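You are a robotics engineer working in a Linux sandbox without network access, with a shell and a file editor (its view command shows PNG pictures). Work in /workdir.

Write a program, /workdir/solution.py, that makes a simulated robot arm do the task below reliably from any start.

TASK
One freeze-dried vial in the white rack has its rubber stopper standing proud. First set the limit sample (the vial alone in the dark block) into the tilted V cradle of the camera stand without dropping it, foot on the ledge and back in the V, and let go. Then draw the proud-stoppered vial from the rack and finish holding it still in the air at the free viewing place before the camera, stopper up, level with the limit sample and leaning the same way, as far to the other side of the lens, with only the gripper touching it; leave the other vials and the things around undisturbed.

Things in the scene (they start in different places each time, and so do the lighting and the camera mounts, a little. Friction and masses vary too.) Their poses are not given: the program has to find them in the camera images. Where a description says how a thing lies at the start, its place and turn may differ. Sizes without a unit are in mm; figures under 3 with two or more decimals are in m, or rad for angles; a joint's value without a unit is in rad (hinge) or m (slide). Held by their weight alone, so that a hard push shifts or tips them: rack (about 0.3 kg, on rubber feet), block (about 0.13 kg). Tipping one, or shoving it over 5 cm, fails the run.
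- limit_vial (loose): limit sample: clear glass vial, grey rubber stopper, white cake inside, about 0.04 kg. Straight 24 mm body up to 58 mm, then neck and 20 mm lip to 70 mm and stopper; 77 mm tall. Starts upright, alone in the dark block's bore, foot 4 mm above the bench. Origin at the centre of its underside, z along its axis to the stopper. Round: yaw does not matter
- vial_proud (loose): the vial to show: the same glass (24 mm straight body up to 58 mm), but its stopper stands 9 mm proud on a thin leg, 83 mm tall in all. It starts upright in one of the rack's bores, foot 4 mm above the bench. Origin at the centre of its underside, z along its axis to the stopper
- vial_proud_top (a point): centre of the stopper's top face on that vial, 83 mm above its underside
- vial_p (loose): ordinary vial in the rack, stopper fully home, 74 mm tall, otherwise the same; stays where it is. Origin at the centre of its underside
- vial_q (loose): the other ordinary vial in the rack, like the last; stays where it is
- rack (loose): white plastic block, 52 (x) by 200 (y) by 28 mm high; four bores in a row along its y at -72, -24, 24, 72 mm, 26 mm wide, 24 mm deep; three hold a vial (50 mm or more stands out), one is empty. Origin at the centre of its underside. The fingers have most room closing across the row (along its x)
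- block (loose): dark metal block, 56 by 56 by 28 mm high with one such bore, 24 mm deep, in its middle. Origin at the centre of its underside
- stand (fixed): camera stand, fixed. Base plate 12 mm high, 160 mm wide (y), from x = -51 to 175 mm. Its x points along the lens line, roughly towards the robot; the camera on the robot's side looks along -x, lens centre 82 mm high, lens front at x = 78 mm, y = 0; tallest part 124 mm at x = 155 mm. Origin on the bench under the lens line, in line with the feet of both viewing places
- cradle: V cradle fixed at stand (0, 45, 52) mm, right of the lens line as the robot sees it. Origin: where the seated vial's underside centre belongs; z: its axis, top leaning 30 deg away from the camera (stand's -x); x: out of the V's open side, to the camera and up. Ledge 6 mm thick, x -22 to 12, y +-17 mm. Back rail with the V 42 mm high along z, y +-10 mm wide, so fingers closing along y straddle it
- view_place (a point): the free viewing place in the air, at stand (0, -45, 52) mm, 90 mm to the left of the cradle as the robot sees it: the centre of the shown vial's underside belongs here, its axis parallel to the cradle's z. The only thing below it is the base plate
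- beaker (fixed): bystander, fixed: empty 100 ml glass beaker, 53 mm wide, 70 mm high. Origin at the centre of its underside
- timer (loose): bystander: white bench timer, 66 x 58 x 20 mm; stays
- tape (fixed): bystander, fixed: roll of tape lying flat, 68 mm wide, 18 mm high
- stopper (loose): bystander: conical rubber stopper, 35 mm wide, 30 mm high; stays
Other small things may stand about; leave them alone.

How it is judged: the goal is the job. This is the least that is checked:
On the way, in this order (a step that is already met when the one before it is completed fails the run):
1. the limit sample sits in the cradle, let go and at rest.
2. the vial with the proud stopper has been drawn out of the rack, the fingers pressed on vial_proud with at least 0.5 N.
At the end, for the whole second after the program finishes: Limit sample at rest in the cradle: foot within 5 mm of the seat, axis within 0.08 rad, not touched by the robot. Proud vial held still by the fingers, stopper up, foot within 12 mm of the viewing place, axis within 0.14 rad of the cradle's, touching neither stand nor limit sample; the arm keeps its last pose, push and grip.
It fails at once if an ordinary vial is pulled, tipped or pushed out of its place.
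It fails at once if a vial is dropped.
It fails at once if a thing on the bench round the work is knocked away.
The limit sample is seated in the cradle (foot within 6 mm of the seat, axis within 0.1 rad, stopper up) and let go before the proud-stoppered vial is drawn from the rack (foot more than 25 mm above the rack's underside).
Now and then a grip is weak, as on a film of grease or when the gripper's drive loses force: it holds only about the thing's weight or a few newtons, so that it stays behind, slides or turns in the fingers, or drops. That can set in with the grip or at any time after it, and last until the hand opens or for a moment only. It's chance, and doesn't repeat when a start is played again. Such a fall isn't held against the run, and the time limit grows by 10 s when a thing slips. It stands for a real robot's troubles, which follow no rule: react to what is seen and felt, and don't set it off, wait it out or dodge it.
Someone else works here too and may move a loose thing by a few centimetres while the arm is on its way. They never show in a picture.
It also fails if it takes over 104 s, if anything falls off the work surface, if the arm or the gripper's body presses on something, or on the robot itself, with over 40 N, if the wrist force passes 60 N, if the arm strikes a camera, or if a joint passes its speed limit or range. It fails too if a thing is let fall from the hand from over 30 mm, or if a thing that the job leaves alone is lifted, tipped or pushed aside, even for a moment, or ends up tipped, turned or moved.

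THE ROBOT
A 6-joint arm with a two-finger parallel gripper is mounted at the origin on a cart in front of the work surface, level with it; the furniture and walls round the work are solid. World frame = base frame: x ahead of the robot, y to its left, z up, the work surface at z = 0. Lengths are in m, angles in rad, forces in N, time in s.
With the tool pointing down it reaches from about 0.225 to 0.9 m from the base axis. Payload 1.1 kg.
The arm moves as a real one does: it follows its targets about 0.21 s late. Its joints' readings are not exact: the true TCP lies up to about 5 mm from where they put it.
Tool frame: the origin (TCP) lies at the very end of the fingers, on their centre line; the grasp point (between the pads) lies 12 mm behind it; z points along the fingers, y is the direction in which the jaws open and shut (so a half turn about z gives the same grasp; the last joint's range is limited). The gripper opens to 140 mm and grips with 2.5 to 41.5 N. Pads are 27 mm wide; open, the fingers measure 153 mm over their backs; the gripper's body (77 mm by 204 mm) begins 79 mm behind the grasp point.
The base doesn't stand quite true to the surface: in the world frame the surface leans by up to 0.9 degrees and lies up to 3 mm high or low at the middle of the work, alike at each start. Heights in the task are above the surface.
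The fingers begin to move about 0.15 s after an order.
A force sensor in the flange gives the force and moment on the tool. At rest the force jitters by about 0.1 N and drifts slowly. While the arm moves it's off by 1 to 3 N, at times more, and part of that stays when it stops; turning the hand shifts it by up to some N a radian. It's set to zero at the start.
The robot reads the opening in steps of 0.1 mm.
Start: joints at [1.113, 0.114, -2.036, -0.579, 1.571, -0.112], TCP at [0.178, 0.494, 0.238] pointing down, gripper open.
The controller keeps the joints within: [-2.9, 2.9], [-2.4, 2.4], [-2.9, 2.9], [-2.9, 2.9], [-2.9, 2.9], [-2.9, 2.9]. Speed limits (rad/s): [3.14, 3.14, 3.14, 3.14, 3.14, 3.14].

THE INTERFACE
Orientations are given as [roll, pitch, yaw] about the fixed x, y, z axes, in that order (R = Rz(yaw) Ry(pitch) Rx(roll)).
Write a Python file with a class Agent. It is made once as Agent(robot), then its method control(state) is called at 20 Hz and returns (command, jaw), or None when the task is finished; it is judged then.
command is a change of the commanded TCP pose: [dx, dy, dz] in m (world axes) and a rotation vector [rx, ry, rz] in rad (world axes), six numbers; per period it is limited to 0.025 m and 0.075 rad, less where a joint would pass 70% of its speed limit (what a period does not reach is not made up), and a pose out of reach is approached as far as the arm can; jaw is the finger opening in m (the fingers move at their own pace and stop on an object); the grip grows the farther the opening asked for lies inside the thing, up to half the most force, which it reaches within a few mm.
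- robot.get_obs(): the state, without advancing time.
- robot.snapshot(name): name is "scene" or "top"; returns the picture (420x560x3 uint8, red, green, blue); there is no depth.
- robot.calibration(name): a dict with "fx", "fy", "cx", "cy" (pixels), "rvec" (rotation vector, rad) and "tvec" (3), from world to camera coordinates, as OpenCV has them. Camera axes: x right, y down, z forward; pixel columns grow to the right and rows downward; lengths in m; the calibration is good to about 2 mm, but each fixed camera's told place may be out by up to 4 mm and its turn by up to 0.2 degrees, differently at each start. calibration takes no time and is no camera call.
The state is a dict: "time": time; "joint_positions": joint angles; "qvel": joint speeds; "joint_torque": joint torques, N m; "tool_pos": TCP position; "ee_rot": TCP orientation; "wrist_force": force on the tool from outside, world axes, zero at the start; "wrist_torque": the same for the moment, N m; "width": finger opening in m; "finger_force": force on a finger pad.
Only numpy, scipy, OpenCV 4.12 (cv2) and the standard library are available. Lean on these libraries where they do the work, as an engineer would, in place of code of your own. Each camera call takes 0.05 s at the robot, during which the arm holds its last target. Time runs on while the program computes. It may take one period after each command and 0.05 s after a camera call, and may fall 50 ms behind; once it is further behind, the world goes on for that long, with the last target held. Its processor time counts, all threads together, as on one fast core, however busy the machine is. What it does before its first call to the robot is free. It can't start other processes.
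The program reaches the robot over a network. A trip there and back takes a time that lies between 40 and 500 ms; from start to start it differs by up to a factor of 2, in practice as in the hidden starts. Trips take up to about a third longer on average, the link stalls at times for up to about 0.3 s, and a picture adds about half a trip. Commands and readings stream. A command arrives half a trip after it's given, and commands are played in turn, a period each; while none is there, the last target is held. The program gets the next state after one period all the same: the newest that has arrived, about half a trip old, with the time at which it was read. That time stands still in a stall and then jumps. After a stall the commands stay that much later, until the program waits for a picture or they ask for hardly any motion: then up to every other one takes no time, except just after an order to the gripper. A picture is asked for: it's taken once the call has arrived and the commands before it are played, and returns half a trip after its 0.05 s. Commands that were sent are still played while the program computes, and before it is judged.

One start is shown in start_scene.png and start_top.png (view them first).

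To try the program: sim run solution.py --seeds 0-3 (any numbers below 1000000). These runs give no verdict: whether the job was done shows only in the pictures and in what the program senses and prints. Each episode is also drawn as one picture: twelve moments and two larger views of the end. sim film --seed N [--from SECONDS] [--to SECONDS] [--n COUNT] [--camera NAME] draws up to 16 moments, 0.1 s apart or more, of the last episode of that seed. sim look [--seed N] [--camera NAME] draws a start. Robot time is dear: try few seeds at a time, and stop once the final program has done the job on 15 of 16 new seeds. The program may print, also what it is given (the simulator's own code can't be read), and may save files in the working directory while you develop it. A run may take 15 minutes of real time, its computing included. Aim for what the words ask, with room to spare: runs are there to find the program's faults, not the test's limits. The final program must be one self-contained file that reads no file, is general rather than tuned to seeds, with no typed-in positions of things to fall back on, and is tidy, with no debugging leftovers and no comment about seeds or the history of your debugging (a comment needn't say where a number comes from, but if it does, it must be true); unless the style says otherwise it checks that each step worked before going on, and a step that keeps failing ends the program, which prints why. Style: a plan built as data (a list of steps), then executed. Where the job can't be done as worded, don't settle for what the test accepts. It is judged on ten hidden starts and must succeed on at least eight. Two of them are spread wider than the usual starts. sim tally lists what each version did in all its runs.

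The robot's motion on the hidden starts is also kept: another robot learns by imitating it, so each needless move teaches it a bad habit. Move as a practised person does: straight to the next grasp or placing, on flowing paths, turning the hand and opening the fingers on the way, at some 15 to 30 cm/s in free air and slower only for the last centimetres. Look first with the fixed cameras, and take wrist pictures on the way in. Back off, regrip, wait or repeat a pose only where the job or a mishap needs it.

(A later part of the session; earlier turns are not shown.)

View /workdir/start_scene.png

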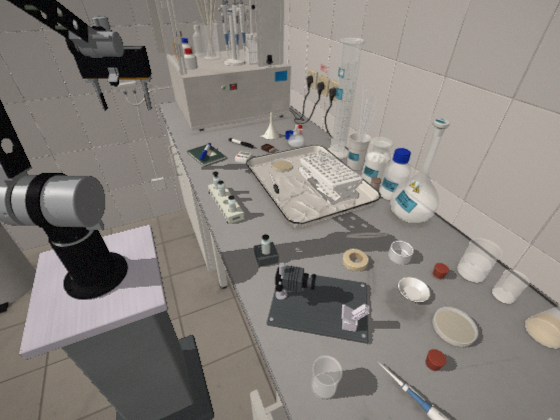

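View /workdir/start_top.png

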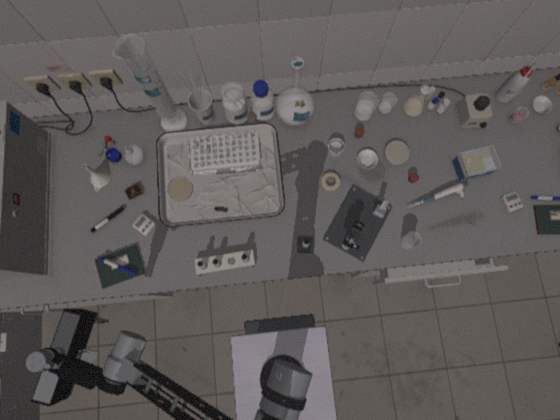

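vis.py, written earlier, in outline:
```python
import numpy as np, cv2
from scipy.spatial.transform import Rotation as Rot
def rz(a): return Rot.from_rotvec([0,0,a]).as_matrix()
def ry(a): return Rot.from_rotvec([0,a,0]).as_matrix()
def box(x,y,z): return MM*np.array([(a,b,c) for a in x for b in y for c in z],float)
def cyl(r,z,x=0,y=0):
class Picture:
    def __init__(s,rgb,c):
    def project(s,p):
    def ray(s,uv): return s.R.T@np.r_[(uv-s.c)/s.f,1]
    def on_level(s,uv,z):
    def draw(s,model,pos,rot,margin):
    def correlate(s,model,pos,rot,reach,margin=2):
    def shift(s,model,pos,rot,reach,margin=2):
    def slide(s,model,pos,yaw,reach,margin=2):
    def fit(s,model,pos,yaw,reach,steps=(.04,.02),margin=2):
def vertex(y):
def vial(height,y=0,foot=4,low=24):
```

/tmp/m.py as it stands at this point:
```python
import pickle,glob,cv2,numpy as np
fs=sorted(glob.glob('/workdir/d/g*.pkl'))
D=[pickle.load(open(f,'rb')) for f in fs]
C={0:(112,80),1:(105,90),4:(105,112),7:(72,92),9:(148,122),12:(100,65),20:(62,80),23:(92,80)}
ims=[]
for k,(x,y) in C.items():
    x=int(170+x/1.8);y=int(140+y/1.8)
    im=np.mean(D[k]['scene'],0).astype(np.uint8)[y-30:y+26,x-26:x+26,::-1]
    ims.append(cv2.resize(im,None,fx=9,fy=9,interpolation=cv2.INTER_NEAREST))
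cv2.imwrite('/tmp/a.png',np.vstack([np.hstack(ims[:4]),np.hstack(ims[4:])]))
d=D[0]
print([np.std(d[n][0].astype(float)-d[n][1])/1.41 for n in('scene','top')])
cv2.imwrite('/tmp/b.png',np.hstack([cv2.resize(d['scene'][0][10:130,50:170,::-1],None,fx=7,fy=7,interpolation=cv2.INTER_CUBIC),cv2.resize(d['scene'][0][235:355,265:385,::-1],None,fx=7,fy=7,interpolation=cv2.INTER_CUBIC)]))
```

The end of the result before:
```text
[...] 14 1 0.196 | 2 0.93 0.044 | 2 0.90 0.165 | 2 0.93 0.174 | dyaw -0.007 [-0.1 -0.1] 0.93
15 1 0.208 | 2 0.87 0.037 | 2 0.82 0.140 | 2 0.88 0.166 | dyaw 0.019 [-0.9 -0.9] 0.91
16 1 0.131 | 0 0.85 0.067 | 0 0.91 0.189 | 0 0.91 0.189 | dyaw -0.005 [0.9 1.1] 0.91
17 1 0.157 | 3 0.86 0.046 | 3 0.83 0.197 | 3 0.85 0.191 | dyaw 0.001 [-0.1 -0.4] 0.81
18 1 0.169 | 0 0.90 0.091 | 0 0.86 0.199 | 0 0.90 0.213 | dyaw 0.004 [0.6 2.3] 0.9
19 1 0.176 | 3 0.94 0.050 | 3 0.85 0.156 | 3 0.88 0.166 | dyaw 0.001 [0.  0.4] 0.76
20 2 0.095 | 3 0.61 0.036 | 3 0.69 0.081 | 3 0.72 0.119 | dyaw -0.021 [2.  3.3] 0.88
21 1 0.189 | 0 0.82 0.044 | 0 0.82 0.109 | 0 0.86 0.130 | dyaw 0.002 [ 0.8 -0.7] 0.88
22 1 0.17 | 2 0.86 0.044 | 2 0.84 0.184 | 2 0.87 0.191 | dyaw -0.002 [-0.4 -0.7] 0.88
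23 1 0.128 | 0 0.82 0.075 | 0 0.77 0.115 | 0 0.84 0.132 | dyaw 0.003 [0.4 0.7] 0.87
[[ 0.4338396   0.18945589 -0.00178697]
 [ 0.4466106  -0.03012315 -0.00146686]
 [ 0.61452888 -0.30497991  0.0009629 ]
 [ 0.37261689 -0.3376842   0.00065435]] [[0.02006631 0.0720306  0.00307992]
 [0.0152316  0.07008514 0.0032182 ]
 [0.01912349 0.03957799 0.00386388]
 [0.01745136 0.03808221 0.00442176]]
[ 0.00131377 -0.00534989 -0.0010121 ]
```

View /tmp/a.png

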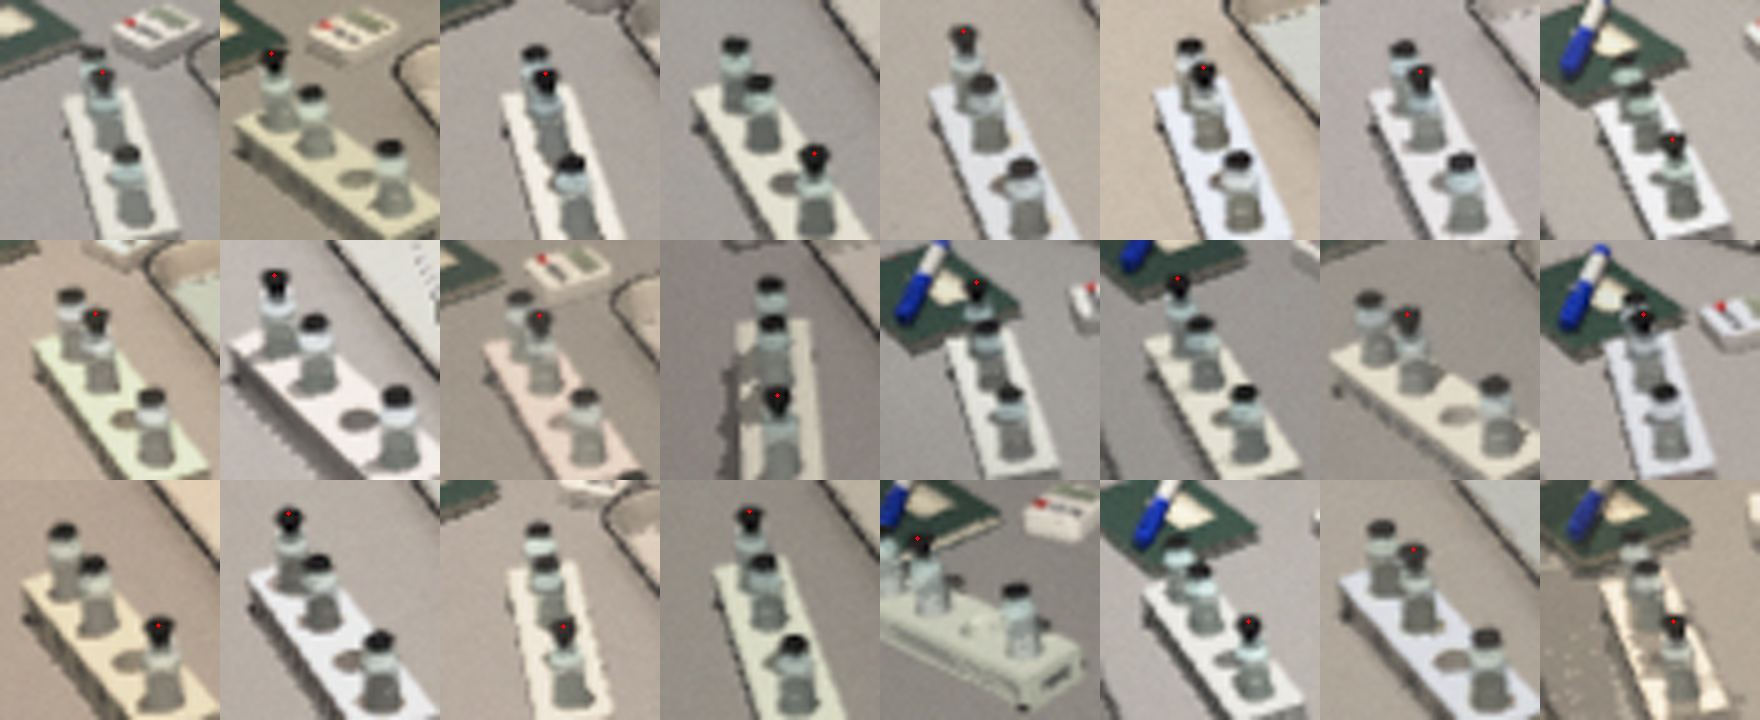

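```bash
cd /workdir; mkdir -p e; cat vis.py > exp.py; cat >> exp.py <<'E'
import pickle,os
cv2.setNumThreads(1)
def cands(top,model,yaws,n):
    mid=np.array([.5,0,0.]); out=[]
    for yaw in yaws:
        t,m,lo=top.draw(model,mid,rz(yaw),3)
        u0,v0=90,110
        sc=np.nan_to_num(cv2.matchTemplate(top.grey[v0:330,u0:480],t,cv2.TM_CCOEFF_NORMED,mask=m),posinf=0,neginf=0)
        _,s,_,uv=cv2.minMaxLoc(sc)
        out.append((s,top.on_level(top.project(mid)+np.add(uv,(u0,v0))-lo,0),yaw))
    out.sort(key=lambda c:-c[0]); return out[:n]
DOWN=np.diag([1.,-1,-1])
class Agent:
    def __init__(s,r):
        s.r=r; s.g=s.run(); s.log=[]; s.pics=[]; s.jaw=.14; s.tag=''; s.pos=None; s.info={}
    def control(s,st):
        s.st=st
        if s.pos is None: s.pos=np.array(st['tool_pos']); s.rot=Rot.from_euler('xyz',st['ee_rot'])
        t=next(s.g,None)
        if t is None:
            pickle.dump((s.log,s.pics,s.info),open('/workdir/e/e%03d.pkl'%len(os.listdir('/workdir/e')),'wb')); return None
        c=np.r_[t[0]-s.pos,(t[1]*s.rot.inv()).as_rotvec()]; s.pos,s.rot=t
        s.log.append((s.tag,st,s.pos,s.rot.as_matrix(),s.jaw))
        return c,s.jaw
    def snap(s,n):
        im=s.r.snapshot(n);c=s.r.calibration(n); s.pics.append((s.tag,n,im,c,s.r.get_obs())); return Picture(im,c)
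    def hold(s,n):
        for _ in range(n): yield s.pos,s.rot
    def glide(s,*way):
        r0=s.rot; K=[np.r_[s.pos,0,0,0]];T=[0]
        for p,R,v in way:
            K.append(np.r_[p,(Rot.from_matrix(R)*r0.inv()).as_rotvec()]); d=K[-1]-K[-2]
            T.append(T[-1]+max(np.linalg.norm(d[:3])/v,np.linalg.norm(d[3:])/1.1,.05))
        t=np.arange(-.5,T[-1]+.55,.05); w=np.hanning(11);w/=w.sum()
        P=np.array([np.convolve(np.interp(t,T,k),w,'valid') for k in np.array(K).T]).T
        for k in P[1:]: yield k[:3],Rot.from_rotvec(k[3:])*r0
    def run(s):
        top=s.snap('top');sc=s.snap('scene')
        _,p,y=cands(top,ROUND,[0],1)[0]; _,p,_=top.slide(ROUND,p,0,3); _,b,_=sc.slide(vial(77),p,0,4,1);_,b,_=sc.slide(vial(77),b,0,2,1)
        _,p,y=cands(top,STAND,np.arange(1.9,3.9,.15),1)[0]; _,p,y=top.fit(STAND,p,y,3,(.08,.04))
        m=[(cyl(4.5,(13.5,),*q),3.) for q in((-40.5,-68.3),(-40.5,68.3),(164.5,68.3))]
        _,p,y=sc.fit(m,p,y,4,(.02,.01),1); s.info.update(b=b,p=p,y=y)
        r=b-sc.eye; R=rz(np.arctan2(r[1],r[0]))@DOWN
        s.jaw=.06; s.tag='hover'
        yield from s.glide((b+[0,0,.11],R,.25)); yield from s.hold(6); s.snap('scene');s.snap('top')
        s.tag='down'
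        yield from s.glide((b+[0,0,.044],R,.1)); yield from s.hold(6); s.snap('scene')
        s.tag='close'; s.jaw=.01; yield from s.hold(35); s.snap('scene')
        s.tag='lift'
        yield from s.glide((b+[0,0,.11],R,.08)); yield from s.hold(6); s.snap('scene')
        C=rz(y)@ry(-np.pi/6); seat=p+rz(y)@[0,.045,.052]; Rt=C@np.diag([-1,1,-1.])
        s.tag='carry'
        yield from s.glide((b+[0,0,.19],R,.2),(seat+C@[.03,0,.13],Rt,.25),(seat+C@[.012,0,.05],Rt,.1)); yield from s.hold(20); s.snap('scene');s.snap('top')
        for tag,d in(('V',-C[:,0]),('ledge',-C[:,2])):
            s.tag=tag; f0=s.st['wrist_force'].copy()
            for i in range(100):
                yield s.pos+d*.00025,s.rot
                if (s.st['wrist_force']-f0)@d<-3: break
            yield from s.hold(20)
            if tag=='V': yield from s.glide((s.pos-d*.002,Rt,.01)); yield from s.hold(15)
        s.snap('scene'); s.tag='open'; s.jaw=.05; yield from s.hold(25); s.snap('scene')
        s.tag='away'
        yield from s.glide((s.pos+C@[0,0,.07],Rt,.1),(p+[-.05,.2,.22],Rt,.2)); yield from s.hold(6); s.snap('scene');s.snap('top')
E
sim run exp.py --seeds 0-1
cat > lg.py <<'E'
import pickle,sys,numpy as np
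from vis import *
np.set_printoptions(precision=1,suppress=True,linewidth=200)
log,pics,info=pickle.load(open(sys.argv[1],'rb'))
C=rz(info['y'])@ry(-np.pi/6); seat=info['p']+rz(info['y'])@[0,.045,.052]
for i,(tag,st,p,R,j) in enumerate(log):
    if i%(2 if tag in('close','V','ledge') else 6): continue
    F,o=(C,seat) if tag in('carry','V','ledge','open','away') else (R,info['b'])
    print(tag,'%.2f'%st['time'],(p-o)@F*1e3,(st['tool_pos']-o)@F*1e3,st['wrist_force']@F,'w%.1f f%.1f'%(st['width']*1e3,st['finger_force']),'r%.3f'%(Rot.from_euler('xyz',st['ee_rot']).inv()*Rot.from_matrix(R)).magnitude())
print(pics[-3][4]['joint_positions'].round(2).tolist())
E
python3 lg.py e/e000.pkl
```

```text
seed 0: ran (31.96 s, 0.22 s of it while the program computed)
  peaks (forces smoothed over 0.04 s; joint_speed as a share of its limit): {'wrist_N': 7.92, 'joint_speed': 0.29}
seed 1: ran (31.01 s, 0.21 s of it while the program computed)
  peaks (forces smoothed over 0.04 s; joint_speed as a share of its limit): {'wrist_N': 6.64, 'joint_speed': 0.37}
seed 0 drawn, picture: /workdir/pics/film_26_0.png
seed 1 drawn, picture: /workdir/pics/film_26_1.png
2 run
hover 0.00 [ 406.8 -419.6 -238.5] [ 406.8 -419.6 -238.5] [0. 0. 0.] w139.7 f0.0 r0.000
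hover 1.10 [ 389.2 -400.9 -232.8] [ 407.1 -419.4 -238.5] [-0.1 -0.1 -0.1] w139.7 f0.0 r0.001
hover 1.40 [ 339.7 -348.7 -216.9] [ 402.9 -412.9 -237.2] [ 1.  -0.2 -0.3] w94.6 f0.0 r0.002
hover 1.70 [ 289.2 -295.7 -200.8] [ 366.1 -372.9 -225.5] [-0.1 -0.7  0.2] w60.2 f0.0 r0.003
hover 2.01 [ 238.5 -242.9 -184.6] [ 316.1 -320.  -209.6] [0.6 0.  0.4] w60.0 f0.0 r0.003
hover 2.31 [ 187.5 -190.3 -168.5] [ 265.4 -267.3 -193.5] [ 0.8  0.5 -0.6] w60.0 f0.0 r0.003
hover 2.61 [ 136.4 -137.8 -152.5] [ 214.6 -214.9 -177.4] [ 0.8 -0.5 -1. ] w60.0 f0.0 r0.003
hover 2.91 [  85.   -85.6 -136.4] [ 163.7 -162.6 -162. ] [ 0.1 -0.3  0.1] w60.0 f0.0 r0.005
hover 3.21 [  33.5  -33.6 -120.4] [ 112.3 -110.7 -145.9] [0.7 1.2 1.3] w60.0 f0.0 r0.004
hover 3.50 [   0.8   -0.8 -110.3] [  61.9  -61.4 -129.9] [ 0.8 -0.5  0.8] w60.0 f0.0 r0.003
hover 3.81 [  -0.   -0. -110.] [  14.6  -14.9 -115.1] [0.1 0.1 0.3] w60.0 f0.0 r0.003
down 4.79 [  -0.    -0.  -109.5] [   0.8    0.1 -110.8] [ 0.6 -0.6  0.2] w60.0 f0.0 r0.002
down 5.08 [ -0.  -0. -90.] [   0.8    0.1 -110.7] [ 0.7 -0.7  0.1] w60.0 f0.0 r0.002
down 5.39 [ -0.   -0.  -60.1] [   0.9    1.2 -102.3] [ 0.1 -0.2 -0.2] w60.0 f0.0 r0.004
down 5.69 [ -0.   -0.  -44.2] [  0.8   0.5 -75.1] [ 0.2 -0.  -0.1] w60.0 f0.0 r0.002
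down 5.99 [ -0.  -0. -44.] [  0.7  -0.2 -50.1] [-0.4 -0.9 -0.2] w60.0 f0.0 r0.003
close 6.17 [ -0.  -0. -44.] [  0.8   0.1 -45.9] [ 0.3 -0.3 -0.1] w60.0 f0.0 r0.002
close 6.64 [ -0.  -0. -44.] [  0.8   0.2 -44.9] [ 0.5 -0.2 -0.3] w60.0 f0.0 r0.002
close 6.74 [ -0.  -0. -44.] [  0.8   0.2 -44.8] [ 0.5 -0.2 -0.4] w60.0 f0.0 r0.002
close 6.83 [ -0.  -0. -44.] [  0.8   0.1 -44.8] [ 0.6 -0.2 -0.2] w60.0 f0.0 r0.002
close 6.93 [ -0.  -0. -44.] [  0.8   0.1 -44.8] [ 0.7 -0.3 -0.2] w56.4 f0.0 r0.002
close 7.04 [ -0.  -0. -44.] [  0.8   0.1 -44.8] [ 0.7 -0.1 -0.3] w36.4 f0.0 r0.002
close 7.13 [ -0.  -0. -44.] [  0.8  -0.1 -44.6] [ 0.3 -0.9 -0.1] w23.8 f20.4 r0.002
close 7.23 [ -0.  -0. -44.] [  0.8  -0.1 -44.6] [ 0.2 -0.2  0.2] w23.8 f20.4 r0.002
close 7.34 [ -0.  -0. -44.] [  0.8  -0.2 -44.6] [ 0.5 -0.3  0. ] w23.8 f20.4 r0.002
close 7.44 [ -0.  -0. -44.] [  0.8  -0.2 -44.6] [ 0.1 -0.3 -0.1] w23.8 f20.4 r0.002
close 7.53 [ -0.  -0. -44.] [  0.8  -0.1 -44.6] [ 0.3 -0.3  0.2] w23.8 f20.4 r0.002
close 7.64 [ -0.  -0. -44.] [  0.8  -0.1 -44.6] [ 0.2 -0.2 -0.1] w23.8 f20.4 r0.002
close 7.73 [ -0.  -0. -44.] [  0.8  -0.1 -44.6] [ 0.4 -0.2 -0.1] w23.8 f20.4 r0.002
close 7.83 [ -0.  -0. -44.] [  0.8  -0.2 -44.6] [ 0.2 -0.2 -0. ] w23.8 f20.4 r0.002
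close 7.93 [ -0.  -0. -44.] [  0.8  -0.1 -44.6] [ 0.4 -0.2 -0.2] w23.8 f20.4 r0.002
close 8.04 [ -0.  -0. -44.] [  0.8  -0.1 -44.6] [ 0.1 -0.2 -0.2] w23.8 f20.4 r0.002
close 8.13 [ -0.  -0. -44.] [  0.8  -0.1 -44.6] [ 0.4 -0.2 -0.1] w23.8 f20.4 r0.002
close 8.23 [ -0.  -0. -44.] [  0.8  -0.1 -44.6] [ 0.4 -0.1 -0. ] w23.8 f20.4 r0.002
lift 8.79 [ -0.   -0.  -45.3] [  0.8  -0.1 -44.6] [ 0.5 -0.3 -0.2] w23.8 f20.4 r0.002
lift 9.07 [ -0.  -0. -64.] [  0.8  -0.1 -44.6] [ 0.2 -0.3 -0.2] w23.8 f20.4 r0.002
lift 9.38 [ -0.  -0. -88.] [  0.7  -0.8 -54.1] [-0.1 -0.6  1.2] w23.8 f20.4 r0.003
lift 9.69 [  -0.    -0.  -107.9] [  0.8   0.2 -77.3] [1.  0.8 0.4] w23.8 f20.4 r0.002
lift 9.98 [  -0.   -0. -110.] [  0.8   0.4 -99.7] [0.6 0.1 1.1] w23.8 f20.4 r0.003
carry 10.29 [ 221.7 -344.4  -61. ] [ 221.4 -345.1  -61.2] [-1.1 -0.3 -0.3] w23.8 f20.4 r0.002
carry 10.94 [ 232.2 -344.4  -42.8] [ 221.9 -345.1  -60.4] [-0.8 -0.5 -0.2] w23.8 f20.4 r0.002
carry 11.23 [ 253.2 -337.2    4.5] [ 225.2 -345.1  -55.9] [-0.5 -0.2 -1.1] w23.8 f20.4 r0.033
carry 11.54 [ 221.5 -284.7   29.4] [ 245.3 -343.7  -16.2] [ 0.8 -0.3 -0.8] w23.8 f20.4 r0.267
carry 11.83 [ 181.4 -225.    50.5] [ 239.3 -314.2   19.6] [ 1. -0.  1.] w23.8 f20.4 r0.404
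carry 12.13 [ 141.2 -165.3   71.6] [ 202.8 -257.9   41.9] [ 0.4  0.2 -1.4] w23.8 f20.4 r0.418
carry 12.44 [ 101.  -105.6   92.7] [ 161.8 -196.7   63.8] [ 1.4  1.5 -0.9] w23.8 f20.4 r0.411
carry 12.73 [ 60.8 -45.8 113.8] [ 122.6 -138.6   84.5] [ 3.3  1.9 -0.5] w23.8 f20.4 r0.419
carry 13.04 [ 29.8  -2.4 121.2] [ 81.1 -77.1 106.6] [ 4.7  0.9 -1.4] w23.8 f20.4 r0.337
carry 13.33 [21.9 -0.  93.9] [ 43.8 -22.3 123.4] [ 3.5  1.1 -1.3] w23.8 f20.4 r0.104
carry 13.64 [15.3 -0.  64.8] [ 26.7  -2.3 108.9] [ 4.3  1.1 -1.9] w23.8 f20.4 r0.010
carry 13.94 [12.  -0.  50.1] [19.1 -1.2 80.4] [ 4.8  0.9 -2. ] w23.8 f20.4 r0.003
carry 14.24 [12. -0. 50.] [13.6 -0.9 56. ] [ 5.   0.8 -1.5] w23.8 f20.4 r0.001
carry 14.54 [12. -0. 50.] [12.3 -0.7 51.5] [ 5.1  0.8 -2.1] w23.8 f20.4 r0.003
carry 14.82 [12. -0. 50.] [12.2 -0.7 50.9] [ 5.   1.  -1.8] w23.8 f20.4 r0.002
V 15.13 [11.8 -0.  50. ] [12.2 -0.7 50.8] [ 5.   0.9 -1.9] w23.8 f20.4 r0.002
V 15.93 [11.3 -0.  50. ] [12.3 -0.7 50.7] [ 5.1  1.  -2.1] w23.8 f20.4 r0.002
V 16.03 [10.8 -0.  50. ] [12.2 -0.8 50.7] [ 5.2  1.1 -2.3] w23.8 f20.4 r0.002
V 16.12 [10.3 -0.  50. ] [12.2 -0.8 50.7] [ 5.2  0.9 -2.1] w23.8 f20.4 r0.002
V 16.23 [ 9.8 -0.  50. ] [12.1 -0.8 50.4] [ 5.5  0.9 -2. ] w23.8 f20.4 r0.002
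V 16.33 [ 9.3 -0.  50. ] [11.8 -0.8 49.8] [ 5.1  0.8 -2. ] w23.8 f20.4 r0.001
V 16.43 [ 8.8 -0.  50. ] [11.3 -0.6 50. ] [ 4.8  1.3 -1.8] w23.8 f20.4 r0.002
V 16.53 [ 8.3 -0.  50. ] [10.7 -0.3 50.4] [ 5.2  0.7 -2.1] w23.8 f20.4 r0.003
V 16.63 [ 7.8 -0.  50. ] [10.3 -0.1 50.5] [ 5.2  0.7 -2.1] w23.8 f20.4 r0.002
V 16.73 [ 7.3 -0.  50. ] [10.   0.  50.5] [ 5.6  0.9 -2. ] w23.8 f20.4 r0.002
V 16.83 [ 6.8 -0.  50. ] [ 9.5  0.1 50.5] [ 5.3  1.1 -2.3] w23.8 f20.4 r0.002
V 16.93 [ 6.3 -0.  50. ] [ 8.9 -0.1 50.6] [ 5.2  0.9 -2. ] w23.8 f20.4 r0.002
V 17.03 [ 5.8 -0.  50. ] [ 8.3 -0.3 50.6] [ 5.2  1.3 -1.8] w23.8 f20.4 r0.002
V 17.12 [ 5.3 -0.  50. ] [ 7.8 -0.5 50.7] [ 5.5  0.9 -2. ] w23.8 f20.4 r0.002
V 17.23 [ 4.8 -0.  50. ] [ 7.3 -0.7 50.7] [ 5.4  0.8 -1.9] w23.8 f20.4 r0.002
V 17.32 [ 4.3 -0.  50. ] [ 6.8 -0.7 50.7] [ 5.2  1.  -2.3] w23.8 f20.4 r0.002
V 17.43 [ 3.8 -0.  50. ] [ 6.3 -0.8 50.7] [ 5.1  1.  -2.2] w23.8 f20.4 r0.002
V 17.52 [ 3.3 -0.  50. ] [ 5.8 -0.7 50.7] [ 5.   1.  -1.8] w23.8 f20.4 r0.002
V 17.63 [ 2.8 -0.  50. ] [ 5.2 -0.7 50.7] [ 5.2  0.8 -2.1] w23.8 f20.4 r0.002
V 17.73 [ 2.3 -0.  50. ] [ 4.8 -0.8 50.7] [ 5.3  0.4 -2.2] w23.8 f20.4 r0.002
V 17.83 [ 1.8 -0.  50. ] [ 4.3 -0.7 50.7] [ 5.7  0.3 -1.8] w23.8 f20.4 r0.002
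V 17.93 [ 1.3 -0.  50. ] [ 3.9 -0.7 50.8] [ 6.4  0.4 -1.5] w23.8 f20.4 r0.002
V 18.02 [ 0.8 -0.  50. ] [ 3.5 -0.8 50.9] [ 7.4  0.1 -1.2] w23.8 f20.4 r0.002
V 18.13 [ 0.8 -0.  50. ] [ 3.  -0.8 51. ] [ 8.6 -0.1 -0.4] w23.8 f20.5 r0.002
V 18.23 [ 0.8 -0.  50. ] [ 2.6 -0.8 51.2] [9.8 0.1 0.3] w23.8 f20.5 r0.002
V 18.33 [ 0.8 -0.  50. ] [ 2.1 -0.8 51.2] [10.3 -0.1  0.7] w23.8 f20.5 r0.002
V 18.43 [ 0.8 -0.  50. ] [ 1.6 -0.7 51.2] [10.5  0.1  0.2] w23.8 f20.5 r0.002
V 18.53 [ 0.8 -0.  50. ] [ 1.3 -0.6 51.1] [11.3  0.2  1.4] w23.8 f20.6 r0.002
V 18.63 [ 0.8 -0.  50. ] [ 1.2 -0.5 51.1] [10.5  0.4  1.1] w23.6 f20.6 r0.002
V 18.73 [ 0.8 -0.  50. ] [ 1.2 -0.5 51.1] [10.6  0.8  1.4] w23.6 f20.6 r0.002
V 18.83 [ 0.8 -0.  50. ] [ 1.2 -0.5 51.1] [11.   0.5  1.2] w23.6 f20.6 r0.002
V 18.93 [ 0.8 -0.  50. ] [ 1.2 -0.5 51.1] [10.9  0.6  1.4] w23.6 f20.6 r0.002
V 19.03 [ 0.8 -0.  50. ] [ 1.2 -0.5 51.1] [10.9  0.8  1.4] w23.6 f20.6 r0.002
V 19.12 [ 0.8 -0.  50. ] [ 1.2 -0.5 51.1] [10.9  0.8  1.1] w23.6 f20.6 r0.002
V 19.23 [ 0.9 -0.  50. ] [ 1.2 -0.5 51.1] [10.6  0.7  1.2] w23.6 f20.6 r0.002
V 19.32 [ 1.4 -0.  50. ] [ 1.2 -0.5 51.1] [10.8  0.6  1.3] w23.6 f20.6 r0.002
V 19.43 [ 2.1 -0.  50. ] [ 1.2 -0.5 51.1] [10.9  0.6  1.4] w23.6 f20.6 r0.002
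V 19.53 [ 2.6 -0.  50. ] [ 1.2 -0.5 51.1] [10.7  0.6  1.4] w23.6 f20.6 r0.002
V 19.62 [ 2.7 -0.  50. ] [ 1.2 -0.5 51.1] [10.8  0.6  1.3] w23.6 f20.6 r0.002
V 19.73 [ 2.8 -0.  50. ] [ 1.2 -0.5 51.1] [10.8  0.6  1.3] w23.6 f20.6 r0.002
V 19.82 [ 2.8 -0.  50. ] [ 1.4 -0.6 51. ] [9.5 1.9 1.4] w23.6 f20.6 r0.002
V 19.93 [ 2.8 -0.  50. ] [ 1.7 -0.6 50.9] [8.2 2.5 0.6] w23.6 f20.5 r0.003
V 20.03 [ 2.8 -0.  50. ] [ 2.1 -0.8 50.6] [ 7.2  2.9 -0.3] w23.6 f20.5 r0.003
V 20.13 [ 2.8 -0.  50. ] [ 2.4 -1.1 50.1] [ 6.6  2.3 -1.1] w23.6 f20.5 r0.001
V 20.23 [ 2.8 -0.  50. ] [ 2.6 -1.2 49.9] [ 5.9  2.1 -1.7] w23.6 f20.5 r0.001
V 20.32 [ 2.8 -0.  50. ] [ 2.7 -1.3 49.9] [ 5.6  2.1 -2.1] w23.6 f20.5 r0.001
V 20.43 [ 2.8 -0.  50. ] [ 2.7 -1.4 50. ] [ 5.1  1.7 -2.6] w23.6 f20.5 r0.001
V 20.53 [ 2.8 -0.  50. ] [ 2.7 -1.4 50.1] [ 5.3  1.7 -2.6] w23.6 f20.5 r0.002
ledge 20.63 [ 2.8 -0.  49.5] [ 2.8 -1.5 50.3] [ 5.2  1.8 -2.4] w23.6 f20.5 r0.002
ledge 20.73 [ 2.8 -0.  49. ] [ 2.8 -1.5 50.4] [ 5.4  1.7 -2.2] w23.6 f20.5 r0.002
ledge 20.82 [ 2.8 -0.  48.5] [ 2.9 -1.4 50.4] [ 5.3  1.5 -2.1] w23.6 f20.5 r0.002
ledge 20.93 [ 2.8 -0.  48. ] [ 2.9 -1.3 50.5] [ 5.   1.6 -2.2] w23.6 f20.5 r0.002
ledge 21.03 [ 2.8 -0.  47.5] [ 2.8 -1.1 50.6] [ 5.3  1.2 -2.1] w23.6 f20.5 r0.003
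ledge 21.12 [ 2.8 -0.  47. ] [ 2.8 -0.9 50.4] [ 5.1  1.5 -1.6] w23.6 f20.5 r0.003
ledge 21.23 [ 2.8 -0.  46.5] [ 2.9 -0.8 49.9] [ 4.6  1.7 -1.9] w23.6 f20.5 r0.003
ledge 21.32 [ 2.8 -0.  46. ] [ 2.9 -0.7 49.2] [ 4.8  1.2 -1.7] w23.6 f20.5 r0.003
ledge 21.43 [ 2.8 -0.  45.5] [ 3.  -0.8 48.5] [ 5.   1.2 -1.5] w23.6 f20.5 r0.002
ledge 21.52 [ 2.8 -0.  45. ] [ 3.  -0.8 48. ] [ 5.1  1.1 -1.5] w23.6 f20.5 r0.002
ledge 21.62 [ 2.8 -0.  44.5] [ 3.  -0.7 47.5] [ 5.   1.4 -1.6] w23.6 f20.5 r0.002
ledge 21.73 [ 2.8 -0.  44. ] [ 3.  -0.7 47. ] [ 5.3  1.5 -1.3] w23.6 f20.5 r0.002
ledge 21.83 [ 2.8 -0.  43.5] [ 3.  -0.7 46.5] [ 5.2  0.9 -1. ] w23.6 f20.5 r0.002
ledge 21.93 [ 2.8 -0.  43. ] [ 3.  -0.7 46. ] [ 5.3  1.3 -1.6] w23.6 f20.5 r0.002
ledge 22.03 [ 2.8 -0.  42.5] [ 3.  -0.7 45.5] [ 5.1  1.  -1.8] w23.6 f20.5 r0.002
ledge 22.12 [ 2.8 -0.  42. ] [ 3.  -0.7 45. ] [ 5.1  1.2 -1.6] w23.6 f20.5 r0.002
ledge 22.23 [ 2.8 -0.  41.5] [ 3.  -0.7 44.5] [ 5.   1.2 -1.3] w23.6 f20.5 r0.002
ledge 22.33 [ 2.8 -0.  41. ] [ 3.  -0.7 44. ] [ 5.4  1.2 -1.1] w23.6 f20.5 r0.002
ledge 22.43 [ 2.8 -0.  40.5] [ 3.  -0.7 43.5] [ 5.4  1.3 -1.2] w23.6 f20.5 r0.002
ledge 22.53 [ 2.8 -0.  40. ] [ 3.  -0.7 43. ] [ 5.7  1.1 -1.1] w23.6 f20.5 r0.002
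ledge 22.62 [ 2.8 -0.  39.5] [ 3.  -0.7 42.5] [ 6.1  1.3 -1.1] w23.6 f20.5 r0.002
ledge 22.73 [ 2.8 -0.  39. ] [ 3.  -0.7 42. ] [ 5.6  1.3 -1.1] w23.6 f20.5 r0.002
ledge 22.83 [ 2.8 -0.  38.5] [ 3.  -0.7 41.5] [ 5.6  1.2 -0.7] w23.6 f20.5 r0.002
ledge 22.93 [ 2.8 -0.  38. ] [ 3.  -0.7 41.1] [ 5.7  0.9 -0.4] w23.6 f20.5 r0.002
ledge 23.03 [ 2.8 -0.  37.7] [ 3.  -0.7 41. ] [6.5 0.6 0.6] w23.6 f20.5 r0.003
ledge 23.13 [ 2.8 -0.  37.7] [ 2.9 -0.7 41. ] [7.1 0.4 1.9] w23.6 f20.6 r0.004
ledge 23.23 [ 2.8 -0.  37.7] [ 2.9 -0.7 40.9] [7.5 0.2 3.5] w23.6 f20.6 r0.005
ledge 23.32 [ 2.8 -0.  37.7] [ 2.8 -0.7 40.9] [8.  0.1 4.3] w23.6 f20.6 r0.005
ledge 23.43 [ 2.8 -0.  37.7] [ 2.8 -0.6 40.9] [ 8.2 -0.1  4.7] w23.6 f20.6 r0.006
ledge 23.53 [ 2.8 -0.  37.7] [ 2.8 -0.7 40.9] [ 8.2 -0.   4.8] w23.6 f20.6 r0.006
ledge 23.62 [ 2.8 -0.  37.7] [ 2.8 -0.7 40.9] [ 8.2 -0.   5. ] w23.6 f20.6 r0.006
ledge 23.73 [ 2.8 -0.  37.7] [ 2.8 -0.6 40.9] [ 8.2 -0.2  4.8] w23.6 f20.6 r0.006
ledge 23.82 [ 2.8 -0.  37.7] [ 2.8 -0.6 40.9] [ 7.9 -0.1  5.1] w23.6 f20.6 r0.006
ledge 23.93 [ 2.8 -0.  37.7] [ 2.8 -0.7 40.9] [ 8.2 -0.1  4.8] w23.6 f20.6 r0.006
open 24.57 [ 2.8 -0.  37.7] [ 2.8 -0.6 40.9] [8.2 0.  4.8] w23.6 f20.6 r0.006
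open 24.88 [ 2.8 -0.  37.7] [ 3.3 -1.  38.4] [ 4.9  1.2 -1.3] w45.2 f0.0 r0.002
open 25.18 [ 2.8 -0.  37.7] [ 3.2 -0.9 37.9] [ 4.7  0.9 -1.1] w50.0 f0.0 r0.001
open 25.48 [ 2.8 -0.  37.7] [ 3.1 -0.9 37.8] [ 4.8  0.6 -1. ] w50.0 f0.0 r0.001
away 26.12 [ 2.8 -0.  39.4] [ 3.2 -0.9 37.7] [ 4.6  0.6 -0.9] w50.0 f0.0 r0.001
away 26.43 [ 2.8 -0.  62.7] [ 3.5 -1.  37.5] [ 4.7  0.9 -1.2] w50.0 f0.0 r0.001
away 26.73 [ 2.9 -0.2 92.6] [ 3.6  0.4 51. ] [ 5.2  1.4 -2.3] w50.0 f0.0 r0.001
away 27.02 [ 20.8 -24.2 106.3] [ 3.  -0.2 79. ] [ 5.1  0.7 -1.4] w50.0 f0.0 r0.002
away 27.32 [ 56.5 -72.1 103.8] [  8.9  -9.5 101.2] [ 4.3  2.  -1.1] w50.0 f0.0 r0.002
away 27.62 [  92.4 -120.1  101.2] [ 38.4 -48.5 106.1] [ 5.1  1.  -1. ] w50.0 f0.0 r0.001
away 27.93 [ 128.2 -168.1   98.5] [ 74.9 -97.5 104.1] [ 5.8  1.6 -1.6] w50.0 f0.0 r0.001
away 28.22 [ 162.3 -213.8   96. ] [ 109.8 -144.2  101.5] [ 4.8  0.5 -1.3] w50.0 f0.0 r0.001
away 28.52 [ 170.8 -225.2   95.4] [ 145.6 -191.9   98.9] [ 4.5  0.8 -0.6] w50.0 f0.0 r0.001
away 28.82 [ 170.8 -225.2   95.4] [ 167.8 -221.7   97. ] [ 4.7  0.8 -1.6] w50.0 f0.0 r0.003
[-0.66, 0.9, -1.1, 0.06, 1.38, -0.35]
```

View /workdir/pics/film_26_0.png

```bash
cd /workdir; cat > sp.py <<'E'
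import pickle,sys,numpy as np
from vis import *
rows=[]
for f in sys.argv[1:]:
  log,pics,info=pickle.load(open(f,'rb'));ims=[]
  for tag,n,im,c,st in pics[2:]:
    P=Picture(im,c);R=Rot.from_euler('xyz',st['ee_rot']).as_matrix();p=st['tool_pos']
    if tag=='away': p=info['p']+rz(info['y'])@[0,.045,.052]
    u=P.project(p+[0,0,.03]).astype(int);im=cv2.resize(im[u[1]-48:u[1]+40,u[0]-44:u[0]+44,::-1],None,fx=4,fy=4,interpolation=cv2.INTER_CUBIC)
    w=st['width']*500
    for q in [box((-13.5,13.5),(s*w,),(-45,0)) for s in(-1,1)]+[box((-38.5,38.5),(-102,102),(-91,))]:
        for v in P.project(q@R.T+p): cv2.circle(im,tuple(((v-u+[44.5,48.5])*4).astype(int)),1,(0,0,255),-1)
    cv2.putText(im,tag,(5,15),0,.5,(0,255,255));ims.append(im)
  ims=ims[:2]+ims[2:3]+ims[4:10]+ims[-2:-1]
  rows+=[np.hstack(ims[:5]),np.hstack(ims[5:10])]
cv2.imwrite('/tmp/a.png',np.vstack(rows))
E
python3 sp.py e/e000.pkl e/e001.pkl; python3 lg.py e/e001.pkl | grep -E "^(V|ledge|close)" | awk 'NR%3==0'
```

View /tmp/a.png

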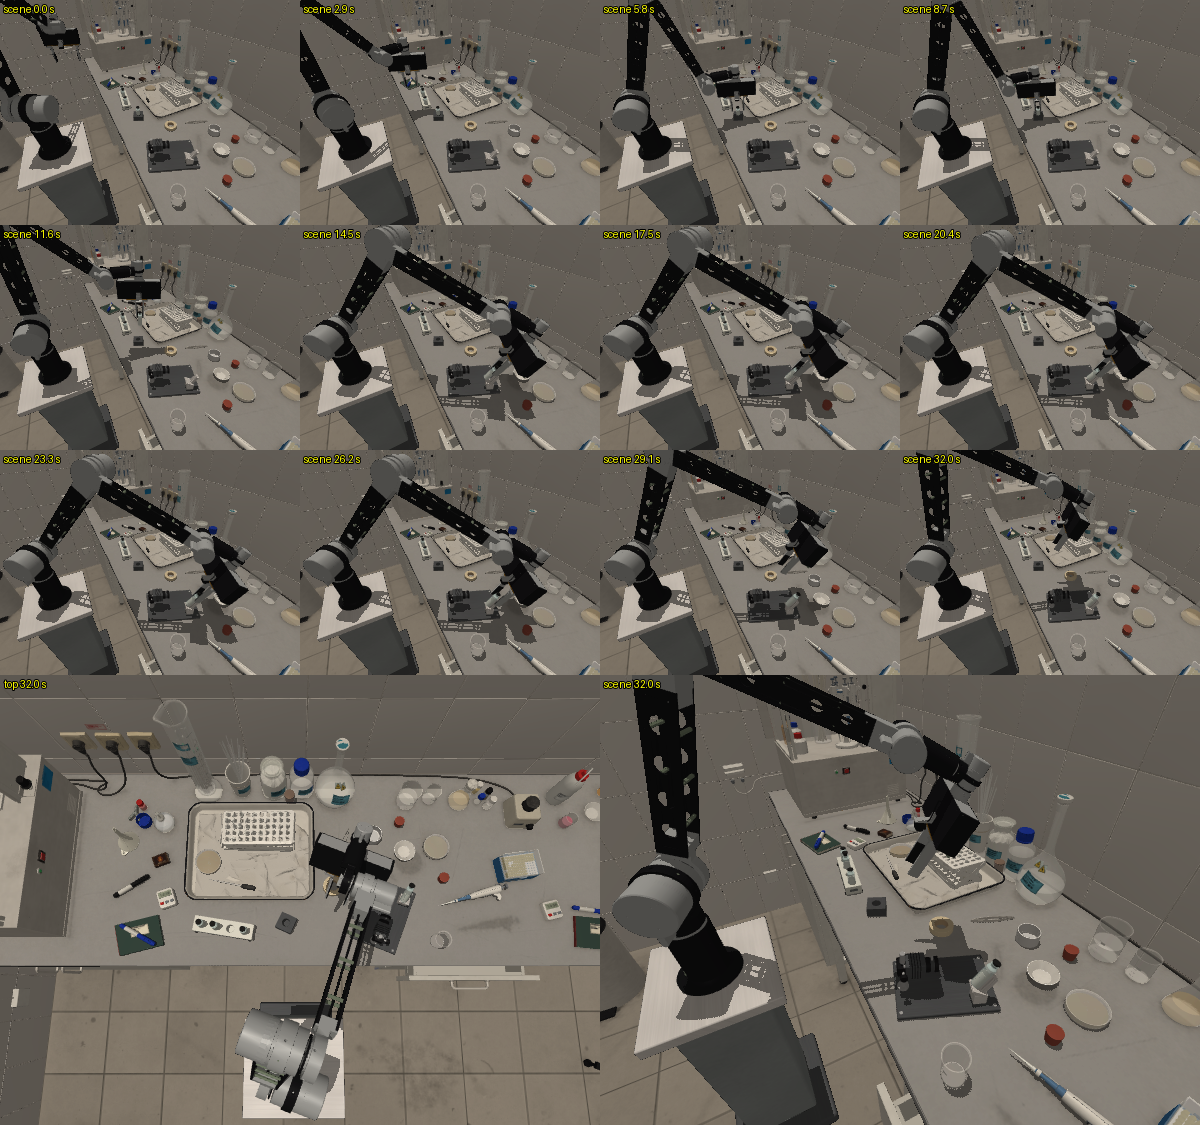

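```text
close 6.62 [ -0.  -0. -44.] [  0.8   0.1 -44.8] [ 0.5 -0.2 -0. ] w60.0 f0.0 r0.002
close 6.92 [ -0.  -0. -44.] [  0.8   0.1 -44.7] [ 0.3 -0.2  0.4] w23.5 f20.9 r0.002
close 7.22 [ -0.  -0. -44.] [  0.8   0.  -44.7] [ 0.2 -0.3  0.2] w23.5 f20.7 r0.002
close 7.51 [ -0.  -0. -44.] [  0.7   0.  -44.7] [ 0.4 -0.4  0.3] w23.5 f20.7 r0.002
close 7.82 [ -0.  -0. -44.] [  0.8   0.  -44.7] [ 0.5 -0.2  0.2] w23.5 f20.7 r0.002
V 14.91 [11.8 -0.  50. ] [12.3 -0.8 50.7] [-9.7  7.4  0.3] w23.5 f20.7 r0.002
V 15.90 [10.2 -0.  50. ] [12.3 -0.8 50.7] [-9.9  7.5  0.5] w23.5 f20.7 r0.002
V 16.20 [ 8.7 -0.  50. ] [11.5 -0.7 49.9] [-9.9  7.4  0.2] w23.5 f20.7 r0.001
V 16.50 [ 7.2 -0.  50. ] [ 9.8 -0.2 50.6] [-9.7  7.   0.1] w23.5 f20.7 r0.002
V 16.80 [ 5.7 -0.  50. ] [ 8.5 -0.1 50.6] [-9.7  7.  -0. ] w23.5 f20.7 r0.002
V 17.10 [ 4.2 -0.  50. ] [ 7.  -0.7 50.7] [-9.7  7.   0.6] w23.5 f20.7 r0.002
V 17.40 [ 2.7 -0.  50. ] [ 5.5 -0.8 50.7] [-9.6  7.7  0.1] w23.5 f20.7 r0.002
V 17.69 [ 1.2 -0.  50. ] [ 4.  -0.8 50.7] [-9.6  7.8 -0.6] w23.5 f20.7 r0.002
V 17.98 [-0.3 -0.  50. ] [ 2.6 -0.8 50.7] [-9.4  7.3 -0.1] w23.5 f20.7 r0.002
V 18.30 [-1.8 -0.  50. ] [ 1.  -0.8 50.7] [-10.    7.3   0.4] w23.5 f20.7 r0.002
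V 18.60 [-3.3 -0.  50. ] [-0.5 -0.8 50.7] [-9.4  7.5  0.4] w23.5 f20.7 r0.002
V 18.90 [-4.8 -0.  50. ] [-2.  -0.8 50.7] [-9.9  7.4  0.1] w23.5 f20.7 r0.002
V 19.20 [-6.3 -0.  50. ] [-3.4 -0.7 50.7] [-8.5  7.2  0.8] w23.5 f20.7 r0.002
V 19.50 [-6.8 -0.  50. ] [-4.4 -0.7 50.9] [-3.3  6.3  2.5] w23.5 f20.7 r0.001
V 19.80 [-6.8 -0.  50. ] [-5.7 -0.6 51. ] [-2.2  5.9  3.4] w23.5 f20.7 r0.001
V 20.09 [-6.8 -0.  50. ] [-5.9 -0.5 51. ] [-2.7  6.5  3.2] w23.5 f20.7 r0.002
V 20.40 [-6.7 -0.  50. ] [-5.9 -0.5 51. ] [-2.6  6.6  3.1] w23.5 f20.7 r0.001
V 20.70 [-5.4 -0.  50. ] [-5.9 -0.5 51. ] [-2.7  6.5  3.2] w23.5 f20.7 r0.002
V 20.99 [-4.8 -0.  50. ] [-5.9 -0.5 51. ] [-2.7  6.5  3.2] w23.5 f20.7 r0.002
V 21.30 [-4.8 -0.  50. ] [-5.2 -0.7 50.8] [-6.6  8.   2.2] w23.5 f20.7 r0.003
V 21.59 [-4.8 -0.  50. ] [-4.7 -1.  50.2] [-9.1  7.5  0.5] w23.5 f20.7 r0.002
ledge 21.89 [-4.8 -0.  49.5] [-4.5 -1.1 50.3] [-9.5  6.9 -0.1] w23.5 f20.7 r0.002
ledge 22.20 [-4.8 -0.  48. ] [-4.4 -1.1 50.4] [-9.7  6.8  0.1] w23.5 f20.7 r0.002
ledge 22.50 [-4.8 -0.  46.5] [-4.5 -1.2 49.4] [-9.4  6.8  0.5] w23.5 f20.7 r0.002
ledge 22.80 [-4.8 -0.  45. ] [-4.5 -1.  48. ] [-9.6  6.7  0.4] w23.5 f20.7 r0.002
ledge 23.10 [-4.8 -0.  43.5] [-4.4 -0.8 46.4] [-9.5  7.3  0.8] w23.5 f20.7 r0.002
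ledge 23.40 [-4.8 -0.  42. ] [-4.4 -0.7 44.9] [-9.4  7.3  0.7] w23.5 f20.7 r0.002
ledge 23.70 [-4.7 -0.  40.5] [-4.4 -0.7 43.4] [-9.   7.8  1. ] w23.5 f20.7 r0.002
ledge 23.99 [-4.7 -0.  39.5] [-4.6 -0.7 43.1] [-7.9  7.2  3.9] w23.5 f20.7 r0.004
ledge 24.30 [-4.7 -0.  39.5] [-4.7 -0.7 43.1] [-6.7  6.8  7.4] w23.5 f20.8 r0.007
ledge 24.60 [-4.7 -0.  39.5] [-4.7 -0.7 43.1] [-6.4  6.6  7.8] w23.5 f20.8 r0.007
ledge 24.90 [-4.7 -0.  39.5] [-4.7 -0.7 43.1] [-6.4  6.7  7.8] w23.5 f20.8 r0.007
```

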